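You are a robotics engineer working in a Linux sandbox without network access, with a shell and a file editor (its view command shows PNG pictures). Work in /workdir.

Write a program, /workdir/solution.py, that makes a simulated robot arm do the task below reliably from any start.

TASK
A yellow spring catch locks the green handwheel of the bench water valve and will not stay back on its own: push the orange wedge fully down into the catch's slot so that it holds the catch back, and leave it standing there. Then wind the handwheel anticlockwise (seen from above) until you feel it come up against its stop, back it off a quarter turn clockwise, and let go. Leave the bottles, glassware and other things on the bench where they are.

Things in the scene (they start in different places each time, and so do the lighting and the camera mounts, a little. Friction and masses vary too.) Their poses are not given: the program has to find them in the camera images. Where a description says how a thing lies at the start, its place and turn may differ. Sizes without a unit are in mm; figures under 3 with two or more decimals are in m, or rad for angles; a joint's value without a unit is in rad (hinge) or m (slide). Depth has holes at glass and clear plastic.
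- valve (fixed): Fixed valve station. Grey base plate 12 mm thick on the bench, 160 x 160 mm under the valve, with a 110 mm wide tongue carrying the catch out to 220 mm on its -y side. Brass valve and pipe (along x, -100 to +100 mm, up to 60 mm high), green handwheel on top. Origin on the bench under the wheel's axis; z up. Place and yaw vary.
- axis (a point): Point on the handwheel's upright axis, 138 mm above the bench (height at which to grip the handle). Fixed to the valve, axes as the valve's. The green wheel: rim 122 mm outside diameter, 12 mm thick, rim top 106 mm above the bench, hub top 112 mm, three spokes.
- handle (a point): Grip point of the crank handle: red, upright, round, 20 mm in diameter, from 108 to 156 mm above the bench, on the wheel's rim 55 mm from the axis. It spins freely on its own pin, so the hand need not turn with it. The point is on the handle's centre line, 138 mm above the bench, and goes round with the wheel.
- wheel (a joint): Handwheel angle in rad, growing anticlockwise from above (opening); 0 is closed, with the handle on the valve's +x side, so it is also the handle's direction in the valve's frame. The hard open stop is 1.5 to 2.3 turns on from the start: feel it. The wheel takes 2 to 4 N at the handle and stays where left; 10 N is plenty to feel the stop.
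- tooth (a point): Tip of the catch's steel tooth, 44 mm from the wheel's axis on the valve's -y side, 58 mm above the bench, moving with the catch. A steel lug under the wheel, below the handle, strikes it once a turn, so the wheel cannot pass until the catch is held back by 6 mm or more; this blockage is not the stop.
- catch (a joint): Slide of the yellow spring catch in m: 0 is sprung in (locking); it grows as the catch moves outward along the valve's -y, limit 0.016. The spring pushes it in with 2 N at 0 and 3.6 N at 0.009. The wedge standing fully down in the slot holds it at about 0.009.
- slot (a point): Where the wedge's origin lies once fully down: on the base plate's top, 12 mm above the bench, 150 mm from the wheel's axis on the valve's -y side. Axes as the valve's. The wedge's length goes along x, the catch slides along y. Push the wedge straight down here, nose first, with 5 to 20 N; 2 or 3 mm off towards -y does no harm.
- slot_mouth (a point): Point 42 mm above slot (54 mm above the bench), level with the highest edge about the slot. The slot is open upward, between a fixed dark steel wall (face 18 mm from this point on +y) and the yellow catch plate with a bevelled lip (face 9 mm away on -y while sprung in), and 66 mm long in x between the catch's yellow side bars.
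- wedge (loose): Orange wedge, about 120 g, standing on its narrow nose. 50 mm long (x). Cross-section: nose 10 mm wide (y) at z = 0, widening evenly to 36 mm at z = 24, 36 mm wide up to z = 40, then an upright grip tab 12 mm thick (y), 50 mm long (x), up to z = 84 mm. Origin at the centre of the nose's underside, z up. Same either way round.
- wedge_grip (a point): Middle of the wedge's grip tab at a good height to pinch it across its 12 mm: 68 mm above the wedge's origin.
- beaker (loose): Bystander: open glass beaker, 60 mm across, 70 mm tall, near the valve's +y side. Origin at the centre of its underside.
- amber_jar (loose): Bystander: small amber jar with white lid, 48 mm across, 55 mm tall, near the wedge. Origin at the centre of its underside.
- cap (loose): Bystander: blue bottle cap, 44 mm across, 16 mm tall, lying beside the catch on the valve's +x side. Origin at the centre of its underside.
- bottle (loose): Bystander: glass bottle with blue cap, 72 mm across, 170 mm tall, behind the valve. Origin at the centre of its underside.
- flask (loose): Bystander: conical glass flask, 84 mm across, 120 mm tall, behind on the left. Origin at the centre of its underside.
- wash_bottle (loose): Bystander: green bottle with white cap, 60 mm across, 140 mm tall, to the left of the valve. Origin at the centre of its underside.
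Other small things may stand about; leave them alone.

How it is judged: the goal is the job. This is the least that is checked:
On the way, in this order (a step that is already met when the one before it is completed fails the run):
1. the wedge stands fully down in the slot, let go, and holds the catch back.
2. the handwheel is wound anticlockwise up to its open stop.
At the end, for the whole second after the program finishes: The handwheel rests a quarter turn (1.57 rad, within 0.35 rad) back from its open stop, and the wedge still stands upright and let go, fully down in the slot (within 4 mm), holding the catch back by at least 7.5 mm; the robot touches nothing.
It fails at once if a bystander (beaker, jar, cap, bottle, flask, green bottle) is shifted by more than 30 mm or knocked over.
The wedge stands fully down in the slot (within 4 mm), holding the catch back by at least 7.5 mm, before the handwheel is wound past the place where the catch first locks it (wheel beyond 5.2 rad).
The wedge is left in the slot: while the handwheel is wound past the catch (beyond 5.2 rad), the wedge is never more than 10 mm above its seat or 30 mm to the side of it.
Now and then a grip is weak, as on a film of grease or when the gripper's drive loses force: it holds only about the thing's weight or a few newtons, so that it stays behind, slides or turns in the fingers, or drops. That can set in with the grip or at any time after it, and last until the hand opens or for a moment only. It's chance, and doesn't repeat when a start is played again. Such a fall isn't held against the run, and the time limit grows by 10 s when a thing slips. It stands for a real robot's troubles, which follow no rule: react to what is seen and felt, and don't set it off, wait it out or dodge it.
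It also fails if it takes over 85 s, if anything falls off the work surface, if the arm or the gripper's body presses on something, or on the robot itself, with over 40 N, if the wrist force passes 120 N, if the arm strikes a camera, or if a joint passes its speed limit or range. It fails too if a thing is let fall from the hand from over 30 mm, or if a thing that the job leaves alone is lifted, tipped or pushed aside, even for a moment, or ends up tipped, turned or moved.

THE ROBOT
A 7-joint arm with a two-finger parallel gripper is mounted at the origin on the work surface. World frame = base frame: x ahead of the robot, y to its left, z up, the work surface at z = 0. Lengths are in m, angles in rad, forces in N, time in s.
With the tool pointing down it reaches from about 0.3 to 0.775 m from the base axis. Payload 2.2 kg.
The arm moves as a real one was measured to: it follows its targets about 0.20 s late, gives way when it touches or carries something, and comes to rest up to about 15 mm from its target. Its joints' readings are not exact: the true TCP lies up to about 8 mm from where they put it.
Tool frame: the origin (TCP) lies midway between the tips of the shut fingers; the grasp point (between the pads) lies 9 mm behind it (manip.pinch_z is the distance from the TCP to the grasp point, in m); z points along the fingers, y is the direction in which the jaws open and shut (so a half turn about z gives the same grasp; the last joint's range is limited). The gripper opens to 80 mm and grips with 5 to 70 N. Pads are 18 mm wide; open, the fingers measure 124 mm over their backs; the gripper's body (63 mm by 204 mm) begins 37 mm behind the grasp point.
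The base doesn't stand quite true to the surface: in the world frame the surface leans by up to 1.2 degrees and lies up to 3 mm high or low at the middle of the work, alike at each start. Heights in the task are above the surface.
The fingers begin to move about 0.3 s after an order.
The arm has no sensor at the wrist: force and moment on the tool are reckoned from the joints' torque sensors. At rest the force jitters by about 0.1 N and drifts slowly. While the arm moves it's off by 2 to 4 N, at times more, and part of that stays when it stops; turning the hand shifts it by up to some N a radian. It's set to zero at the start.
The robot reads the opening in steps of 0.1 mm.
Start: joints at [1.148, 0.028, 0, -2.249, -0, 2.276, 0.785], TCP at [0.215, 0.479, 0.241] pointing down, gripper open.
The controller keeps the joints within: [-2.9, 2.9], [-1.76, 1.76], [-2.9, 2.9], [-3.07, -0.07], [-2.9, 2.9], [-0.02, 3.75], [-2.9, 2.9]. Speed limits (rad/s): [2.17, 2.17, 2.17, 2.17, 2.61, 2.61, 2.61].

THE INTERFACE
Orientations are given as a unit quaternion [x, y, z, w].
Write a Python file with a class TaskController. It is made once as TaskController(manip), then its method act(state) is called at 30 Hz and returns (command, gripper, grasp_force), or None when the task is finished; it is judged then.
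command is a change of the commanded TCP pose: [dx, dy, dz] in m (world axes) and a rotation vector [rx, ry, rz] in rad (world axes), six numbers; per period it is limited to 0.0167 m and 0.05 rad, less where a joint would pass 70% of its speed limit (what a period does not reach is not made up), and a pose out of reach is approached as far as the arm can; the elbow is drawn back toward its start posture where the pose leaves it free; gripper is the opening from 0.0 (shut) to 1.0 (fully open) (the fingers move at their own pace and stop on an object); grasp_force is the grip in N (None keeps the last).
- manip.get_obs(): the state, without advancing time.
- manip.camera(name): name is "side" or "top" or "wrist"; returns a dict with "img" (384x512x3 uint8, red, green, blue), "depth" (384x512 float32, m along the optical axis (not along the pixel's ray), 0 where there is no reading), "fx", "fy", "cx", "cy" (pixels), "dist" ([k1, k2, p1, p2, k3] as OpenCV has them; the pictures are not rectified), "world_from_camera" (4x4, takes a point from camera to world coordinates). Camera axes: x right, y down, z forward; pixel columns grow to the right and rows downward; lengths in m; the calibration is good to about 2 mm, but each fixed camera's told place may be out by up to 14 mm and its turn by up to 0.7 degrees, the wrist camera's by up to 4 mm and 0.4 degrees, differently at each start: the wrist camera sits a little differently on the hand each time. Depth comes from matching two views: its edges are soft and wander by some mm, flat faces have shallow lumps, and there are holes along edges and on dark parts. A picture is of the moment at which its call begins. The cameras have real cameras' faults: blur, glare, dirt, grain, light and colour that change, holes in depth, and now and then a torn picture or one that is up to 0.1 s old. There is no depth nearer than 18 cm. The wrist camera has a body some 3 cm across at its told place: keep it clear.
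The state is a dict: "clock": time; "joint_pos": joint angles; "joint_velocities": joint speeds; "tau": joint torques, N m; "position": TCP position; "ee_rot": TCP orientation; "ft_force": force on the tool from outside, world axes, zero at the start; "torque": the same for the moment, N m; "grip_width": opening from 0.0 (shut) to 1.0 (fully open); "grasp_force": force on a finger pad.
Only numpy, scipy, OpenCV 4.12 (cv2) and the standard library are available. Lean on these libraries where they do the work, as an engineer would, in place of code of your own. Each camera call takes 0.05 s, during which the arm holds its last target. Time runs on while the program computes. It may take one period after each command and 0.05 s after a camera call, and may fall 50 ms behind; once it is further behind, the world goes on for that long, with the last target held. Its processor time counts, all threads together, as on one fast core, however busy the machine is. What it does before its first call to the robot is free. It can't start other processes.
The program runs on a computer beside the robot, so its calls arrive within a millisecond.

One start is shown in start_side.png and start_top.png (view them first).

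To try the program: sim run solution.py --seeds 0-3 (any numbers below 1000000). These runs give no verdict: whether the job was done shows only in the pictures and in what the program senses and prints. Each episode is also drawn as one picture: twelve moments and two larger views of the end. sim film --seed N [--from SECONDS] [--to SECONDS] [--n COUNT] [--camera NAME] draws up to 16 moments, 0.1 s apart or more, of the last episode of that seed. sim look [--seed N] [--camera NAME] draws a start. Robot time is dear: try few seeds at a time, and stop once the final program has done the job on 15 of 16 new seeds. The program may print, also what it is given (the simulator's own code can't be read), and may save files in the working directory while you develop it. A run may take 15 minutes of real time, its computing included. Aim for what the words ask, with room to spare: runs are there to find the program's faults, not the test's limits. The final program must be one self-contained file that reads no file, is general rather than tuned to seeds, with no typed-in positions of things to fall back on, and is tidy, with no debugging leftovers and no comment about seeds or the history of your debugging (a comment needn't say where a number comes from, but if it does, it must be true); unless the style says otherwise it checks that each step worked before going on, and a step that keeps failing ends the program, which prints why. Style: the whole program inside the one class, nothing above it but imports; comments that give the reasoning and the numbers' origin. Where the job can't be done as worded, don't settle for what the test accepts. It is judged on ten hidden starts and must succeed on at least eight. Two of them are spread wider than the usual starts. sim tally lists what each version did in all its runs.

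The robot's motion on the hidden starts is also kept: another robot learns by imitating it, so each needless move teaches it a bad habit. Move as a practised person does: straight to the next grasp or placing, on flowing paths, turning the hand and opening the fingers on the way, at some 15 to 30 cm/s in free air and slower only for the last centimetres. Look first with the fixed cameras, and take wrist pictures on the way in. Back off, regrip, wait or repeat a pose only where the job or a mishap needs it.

View /workdir/start_side.png

View /workdir/start_top.png

```bash
cd /workdir; ls -la; sim --help; sim run --help; sim look --help; sim film --help; nproc; python3 -c "import matplotlib; print(1)"
```

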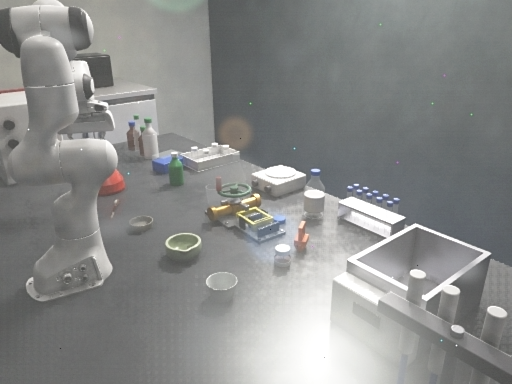

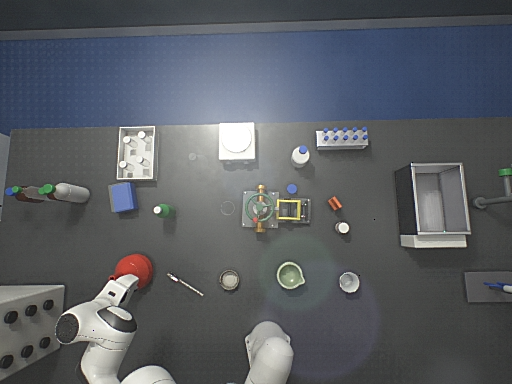

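```text
total 512
drwxr-xr-x  3 agent agent   4096 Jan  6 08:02 .
drwxr-xr-x 23 root  root    4096 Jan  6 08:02 ..
drwxr-xr-x  2 agent agent   4096 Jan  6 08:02 pics
-rw-r--r--  1 agent agent 242035 Jan  1  1970 start_side.png
-rw-r--r--  1 agent agent 265913 Jan  1  1970 start_top.png
usage: sim [-h] {run,look,film,tally} ...

positional arguments:
  {run,look,film,tally}

options:
  -h, --help            show this help message and exit
usage: sim run [-h] [--seeds SEEDS] [--film] program

positional arguments:
  program

options:
  -h, --help     show this help message and exit
  --seeds SEEDS
  --film
usage: sim look [-h] [--seed SEED] [--camera CAMERA]

options:
  -h, --help       show this help message and exit
  --seed SEED
  --camera CAMERA
usage: sim film [-h] [--seed SEED] [--from START] [--to STOP] [--n N]
                [--camera CAMERA]

options:
  -h, --help       show this help message and exit
  --seed SEED
  --from START
  --to STOP
  --n N
  --camera CAMERA
4
Traceback (most recent call last):
  File "<string>", line 1, in <module>
    import matplotlib; print(1)
    ^^^^^^^^^^^^^^^^^
ModuleNotFoundError: No module named 'matplotlib'
```

```bash
cd /workdir; mkdir -p dev; cat > dev/grab.py <<'E'
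import numpy as np, pickle, time, os
class TaskController:
    def __init__(s, m):
        s.m=m
        print([a for a in dir(m) if not a.startswith('_')], m.pinch_z)
    def act(s, st):
        print(st)
        d={n:s.m.camera(n) for n in ('top','side','wrist')}
        d['state']=st
        for n in ('top','side','wrist'):
            print(n,{k:v for k,v in d[n].items() if k not in('img','depth')})
        k=len([f for f in os.listdir('/workdir/dev') if f.startswith('g_')])
        pickle.dump(d,open('/workdir/dev/g_%d_%d.pkl'%(k,os.getpid()),'wb'))
        return None
E
sim run dev/grab.py --seeds 0; ls dev pics; sim tally
```

```text
seed 0: ran (1.45 s)
  peaks (forces smoothed over 0.04 s; joint_speed as a share of its limit): {'wrist_N': 0.04, 'joint_speed': 0.0}
  printed:
    ['MotionError', 'camera', 'get_obs', 'pinch_z'] 0.0088
    {'clock': 0.0, 'joint_pos': array([ 1.14789840e+00,  2.84914014e-02,  1.03155428e-04, -2.24890623e+00,
            8.71424926e-08,  2.27618329e+00,  7.85402896e-01]), 'joint_velocities': array([-0.00211082, -0.00135528, -0.00191973, -0.00041344,  0.00076101,
            0.00278587,  0.0001053 ]), 'tau': array([-1.91621294e-01, -2.94481702e+01, -1.55906164e-01,  2.08799276e+01,
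            4.75652515e-01,  2.27387357e+00,  2.34479896e-02]), 'position': array([0.21534136, 0.47861265, 0.2406491 ]), 'ee_rot': array([ 8.39736766e-01,  5.42993365e-01, -5.10677211e-04,  3.28430840e-04]), 'ft_force': array([0., 0., 0.]), 'torque': array([-0.00170309, -0.00110162, -0.00256172]), 'grasp_force': 0.0, 'grip_width': 1.000136645962733}
    top {'fx': 278.6346666666667, 'fy': 278.6346666666667, 'cx': 263.21200000000005, 'cy': 191.12133333333335, 'dist': array([0., 0., 0., 0., 0.]), 'world_from_camera': array([[-0.01301454, -0.98909198,  0.14672312,  0.44579382],
           [-0.99987615,  0.01417174,  0.00684439, -0.03458892],
           [-0.00884905, -0.14661587, -0.98915392,  1.23846176],
           [ 0.        ,  0.        ,  0.        ,  1.        ]])}
    side {'fx': 430.112, 'fy': 430.112, 'cx': 255.5, 'cy': 191.5, 'dist': array([0., 0., 0., 0., 0.]), 'world_from_camera': array([[ 0.78340181, -0.22605864,  0.57894654, -0.26828325],
           [-0.62148862, -0.27625283,  0.73310045, -1.13545451],
           [-0.00578807, -0.9341209 , -0.35690984,  0.63881783],
           [ 0.        ,  0.        ,  0.        ,  1.        ]])}
    wrist {'fx': 345.672, 'fy': 345.29600000000005, 'cx': 257.892, 'cy': 190.948, 'dist': array([-5.504e-02,  6.295e-02, -9.800e-04,  9.000e-05, -2.065e-02]), 'world_from_camera': array([[ 0.91223758, -0.38335392, -0.1444381 ,  0.24115184],
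           [-0.40966016, -0.85273065, -0.32408176,  0.55177789],
           [ 0.00107122,  0.35481009, -0.93493778,  0.33256822],
           [ 0.        ,  0.        ,  0.        ,  1.        ]])}
1 run
dev:
g_0_878.pkl
grab.py

pics:
version 1, dev/grab.py: 1 runs, on seeds 0; peak wrist force 0 N, highest fall 0 mm, largest shift of a thing to be left alone 0 mm
The program as it stands hasn't run.
```

```bash
cd /workdir; for s in 1 2 3 4 5; do sim look --seed $s --camera top; done; ls pics; cat > dev/v.py <<'E'
import pickle,cv2,numpy as np,glob
d=pickle.load(open(glob.glob('dev/g_0*')[0],'rb'))
def col(z,a,b): 
    c=cv2.applyColorMap(np.clip((z-a)/(b-a)*255,0,255).astype('u1'),cv2.COLORMAP_TURBO); return c
def cloud(c):
    v,u=np.mgrid[:384,:512]; z=c['depth']
    P=np.stack([(u-c['cx'])/c['fx']*z,(v-c['cy'])/c['fy']*z,z],-1); T=c['world_from_camera']
    return P@T[:3,:3].T+T[:3,3]
o=[]
for n,(x,y) in (('top',(220,150)),('side',(185,160))):
    c=d[n];P=cloud(c);h=col(P[...,2],-.02,.17);h[c['depth']==0]=0
    o.append(np.hstack([cv2.resize(a[y:y+110,x:x+150],None,fx=5,fy=5,interpolation=cv2.INTER_NEAREST) for a in (c['img'][...,::-1],h)]))
cv2.imwrite('dev/a.png',np.vstack(o))
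cv2.imwrite('dev/b.png',d['wrist']['img'][...,::-1])
E
python3 dev/v.py
```

View /workdir/dev/a.png

View /workdir/dev/b.png

```text
picture: /workdir/pics/look_1.png
picture: /workdir/pics/look_2.png
picture: /workdir/pics/look_3.png
picture: /workdir/pics/look_4.png
picture: /workdir/pics/look_5.png
look_1.png
look_2.png
look_3.png
look_4.png
look_5.png
```

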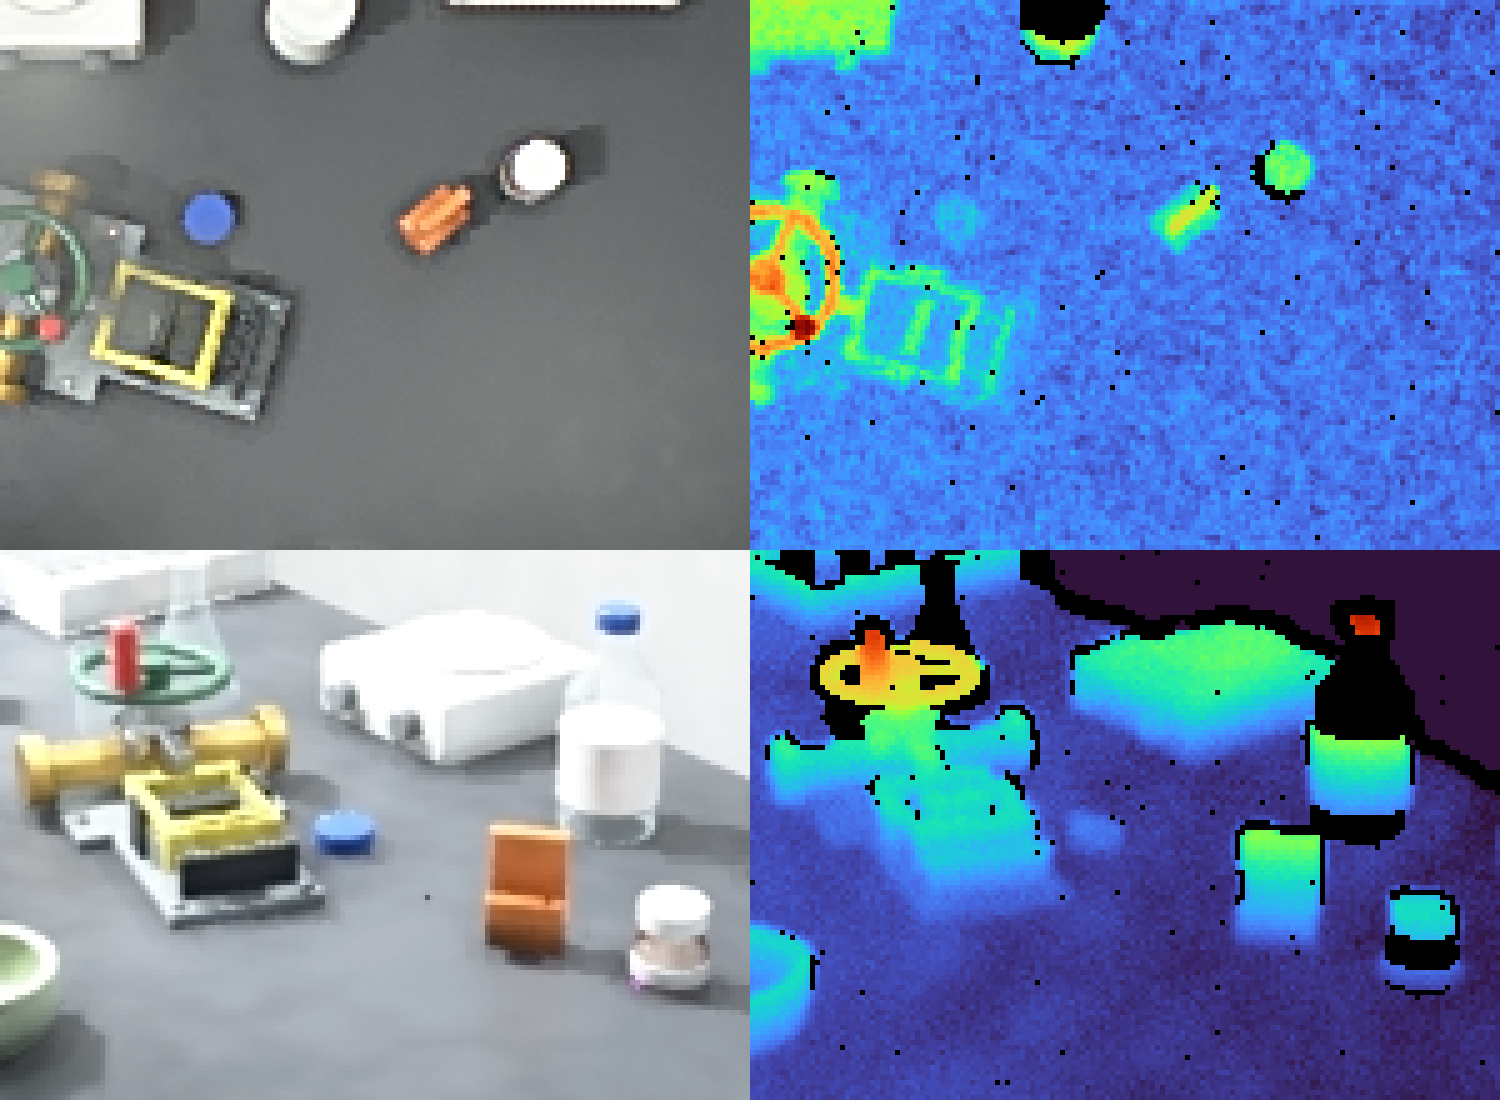

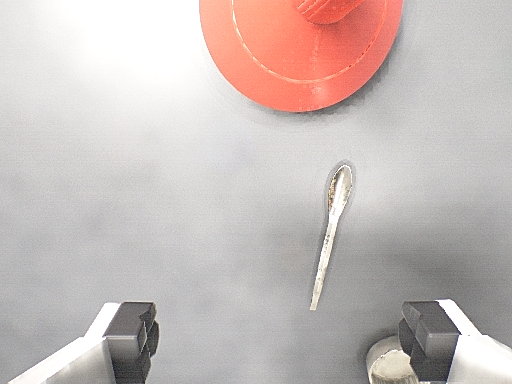

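```bash
cd /workdir; for s in 6 7 8 9 10 11 12; do sim look --seed $s --camera top >/dev/null; done; python3 -c "
import cv2,numpy as np
I=[cv2.imread(f'pics/look_{s}.png') for s in range(1,13)]
print(I[0].shape)
I=[cv2.resize(i[110:310,150:420],None,fx=2,fy=2,interpolation=cv2.INTER_CUBIC) for i in I]
cv2.imwrite('dev/a.png',np.vstack([np.hstack(I[k:k+3]) for k in (0,3,6,9)]))"
```

View /workdir/dev/a.png

```text
(384, 512, 3)
```

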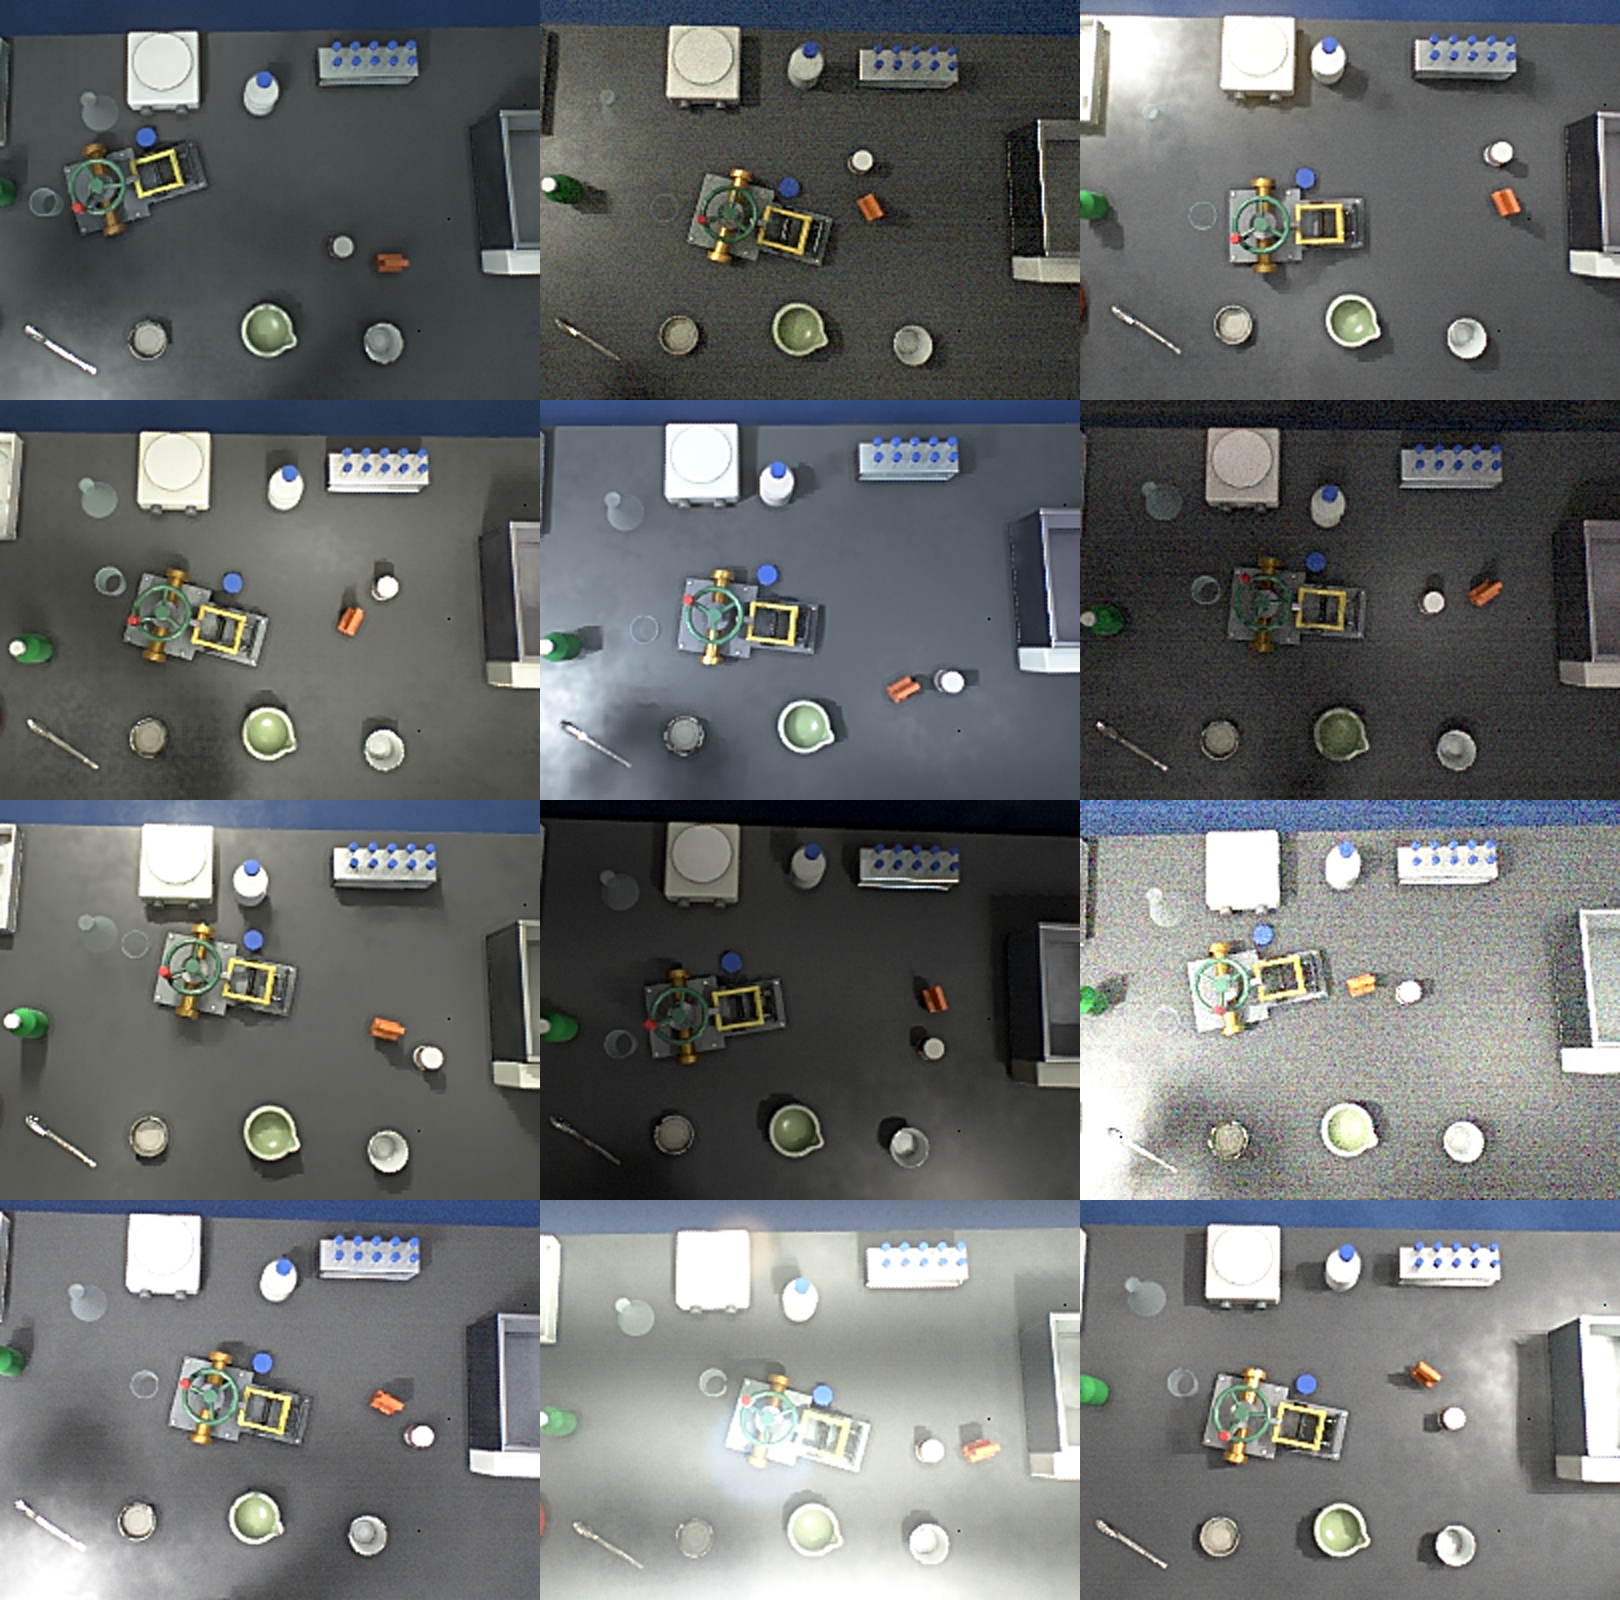

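```bash
cd /workdir; rm dev/g_*; cat > dev/grab.py <<'E'
import numpy as np, pickle, time, os
class TaskController:
    def __init__(s, m):
        s.m=m
    def act(s, st):
        d={n:s.m.camera(n) for n in ('top','side','wrist')}
        d['top2']=s.m.camera('top')
        d['state']=st
        f='/workdir/dev/g_%d.pkl'%(time.time_ns()%10**12)
        pickle.dump(d,open(f,'wb')); print(f)
        return None
E
for s in 0 2 6 8 9 11; do f=$(sim run dev/grab.py --seeds $s | grep -o '/workdir/dev/g_.*pkl'); mv $f dev/s$s.pkl; done; ls dev
for s in $(seq 13 36); do sim look --seed $s --camera top >/dev/null; done; python3 -c "
import cv2,numpy as np
I=[cv2.imread(f'pics/look_{s}.png') for s in range(13,37)]
I=[cv2.resize(i[130:280,180:400],None,fx=1.8,fy=1.8,interpolation=cv2.INTER_CUBIC) for i in I]
cv2.imwrite('dev/a.png',np.vstack([np.hstack(I[k:k+4]) for k in range(0,24,4)]))"
```

View /workdir/dev/a.png

```text
a.png
b.png
grab.py
s0.pkl
s11.pkl
s2.pkl
s6.pkl
s8.pkl
s9.pkl
v.py
```

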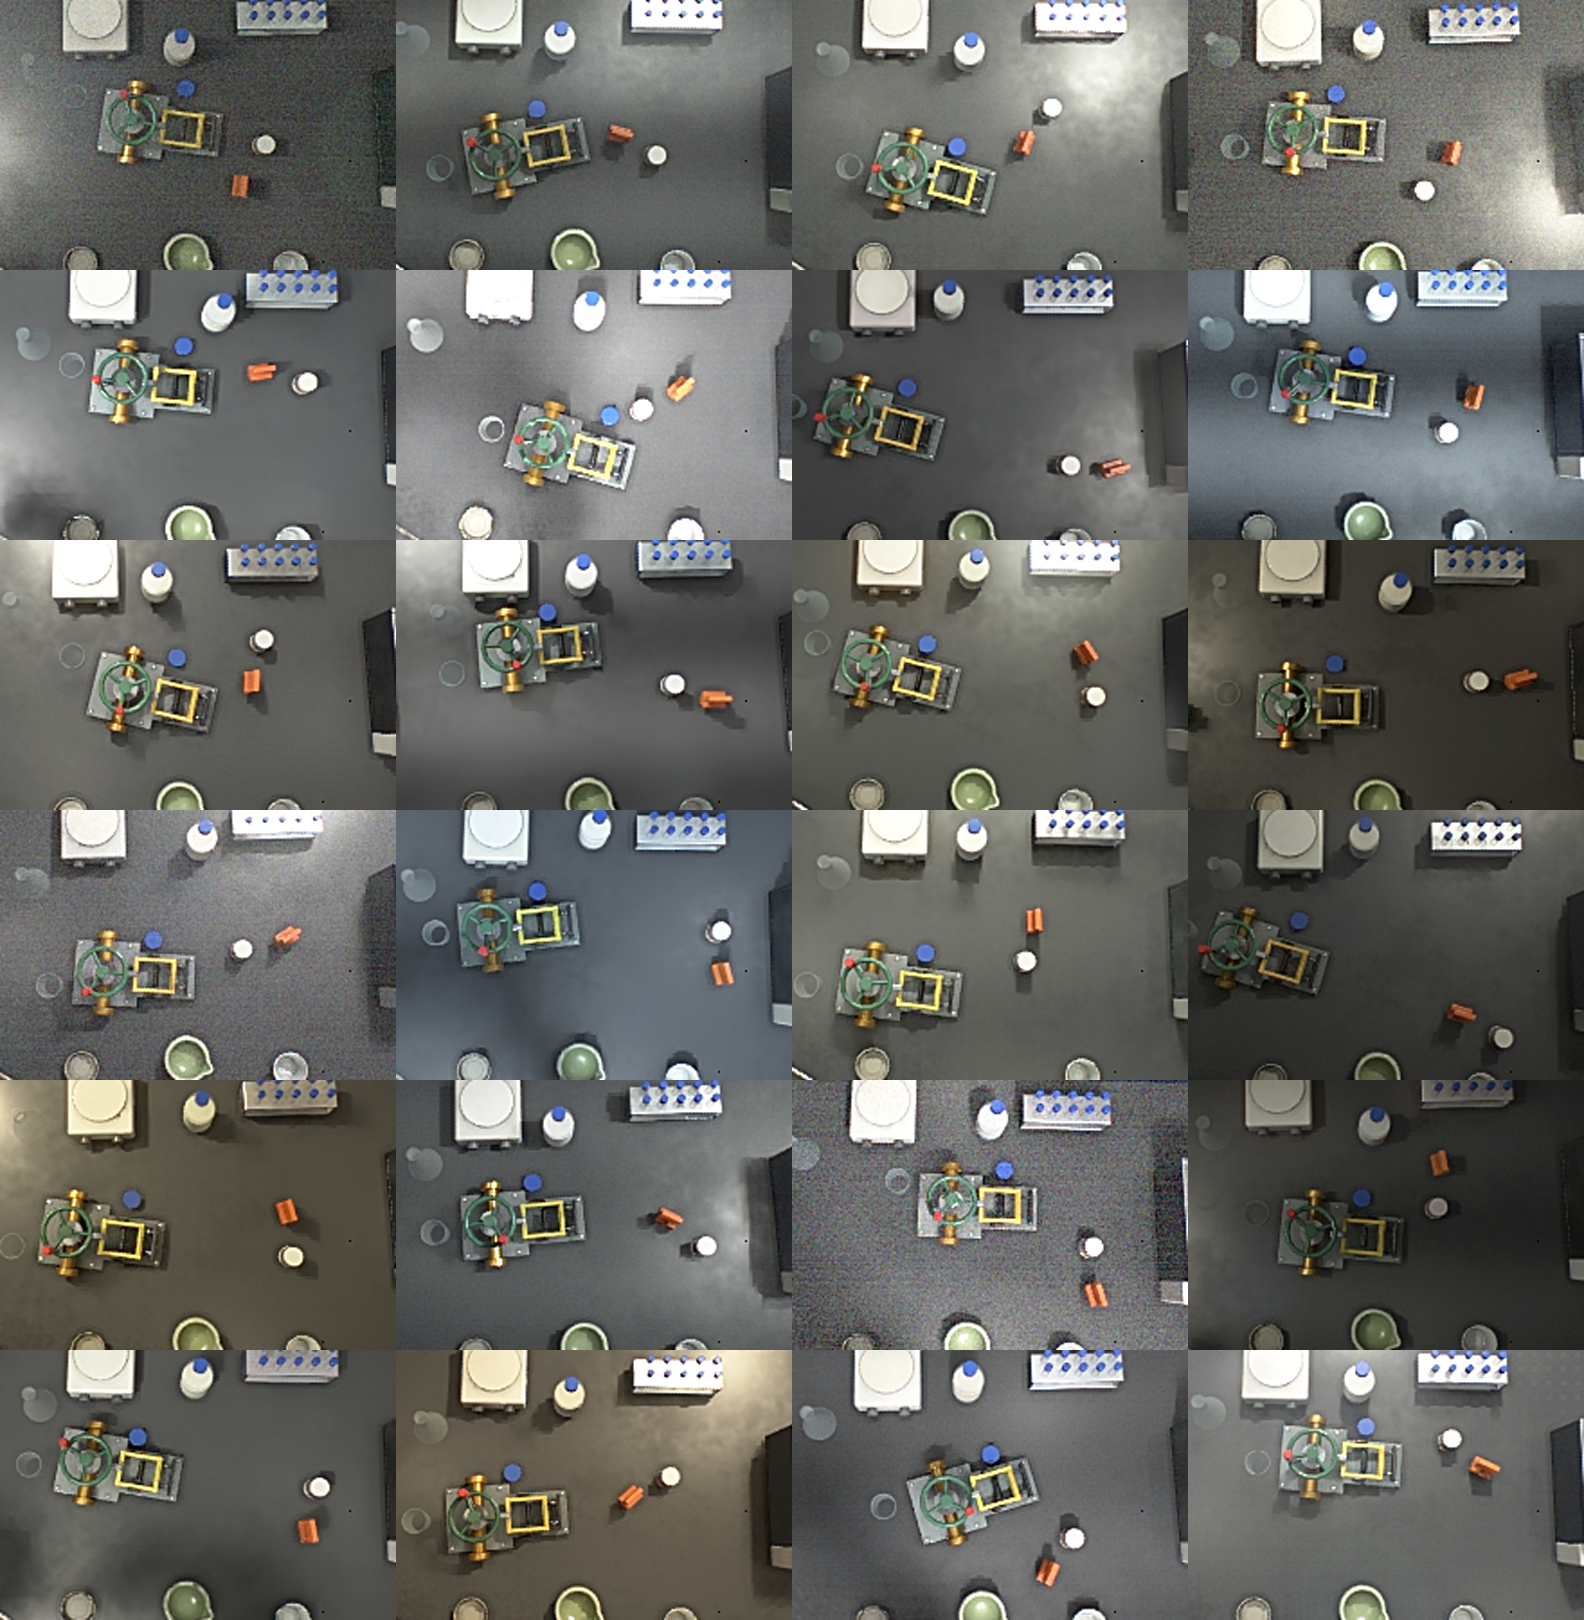

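```bash
cd /workdir; cat > dev/v.py <<'E'
import pickle,cv2,numpy as np,glob
def col(z,a,b): 
    c=cv2.applyColorMap(np.clip((z-a)/(b-a)*255,0,255).astype('u1'),cv2.COLORMAP_TURBO); return c
def cloud(c):
    v,u=np.mgrid[:384,:512]; z=c['depth']
    K=np.array([[c['fx'],0,c['cx']],[0,c['fy'],c['cy']],[0,0,1]])
    r=cv2.undistortPoints(np.stack([u,v],-1).reshape(-1,1,2).astype('f4'),K,c['dist']).reshape(384,512,2)
    P=np.dstack([r*z[...,None],z]); T=c['world_from_camera']
    return P@T[:3,:3].T+T[:3,3]
if __name__=='__main__':
  o=[]
  for s in (0,2,6,8,9,11):
    d=pickle.load(open(f'dev/s{s}.pkl','rb'))
    c=d['top'];P=cloud(c);h=col(P[...,2],-.02,.17);h[c['depth']==0]=0
    m=(c['depth']>0)&(abs(P[...,0]-.5)<.25)&(abs(P[...,1]+.1)<.4)&(abs(P[...,2])<.025)
    p=P[m];A=np.c_[p[:,0]-.5,p[:,1],np.ones(len(p))];w=np.linalg.lstsq(A,p[:,2],rcond=None)[0];print(s,w,np.std(A@w-p[:,2]))
    f=cv2.GaussianBlur(c['img'].astype('f4'),(0,0),.8); ch=np.clip(f/(f.sum(2,keepdims=True)+20)*500-30,0,255).astype('u1')
    o.append(np.hstack([cv2.resize(a[140:250,180:380],None,fx=2.6,fy=2.6,interpolation=cv2.INTER_NEAREST) for a in (c['img'][...,::-1],ch[...,::-1],h)]))
  cv2.imwrite('dev/a.png',np.vstack(o))
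E
python3 dev/v.py
```

View /workdir/dev/a.png

```text
0 [-0.00576072  0.01335812  0.01127517] 0.005128286749333992
2 [-0.00026025  0.01309306  0.0103319 ] 0.005439449132415096
6 [-0.0008866   0.00379064  0.00360731] 0.006060438152222609
8 [-0.00477241  0.01233602  0.00758491] 0.005535892936788612
9 [0.00043519 0.01160231 0.00384005] 0.006097623061461197
11 [-0.01277233  0.00870892  0.00522814] 0.005873901691399993
```

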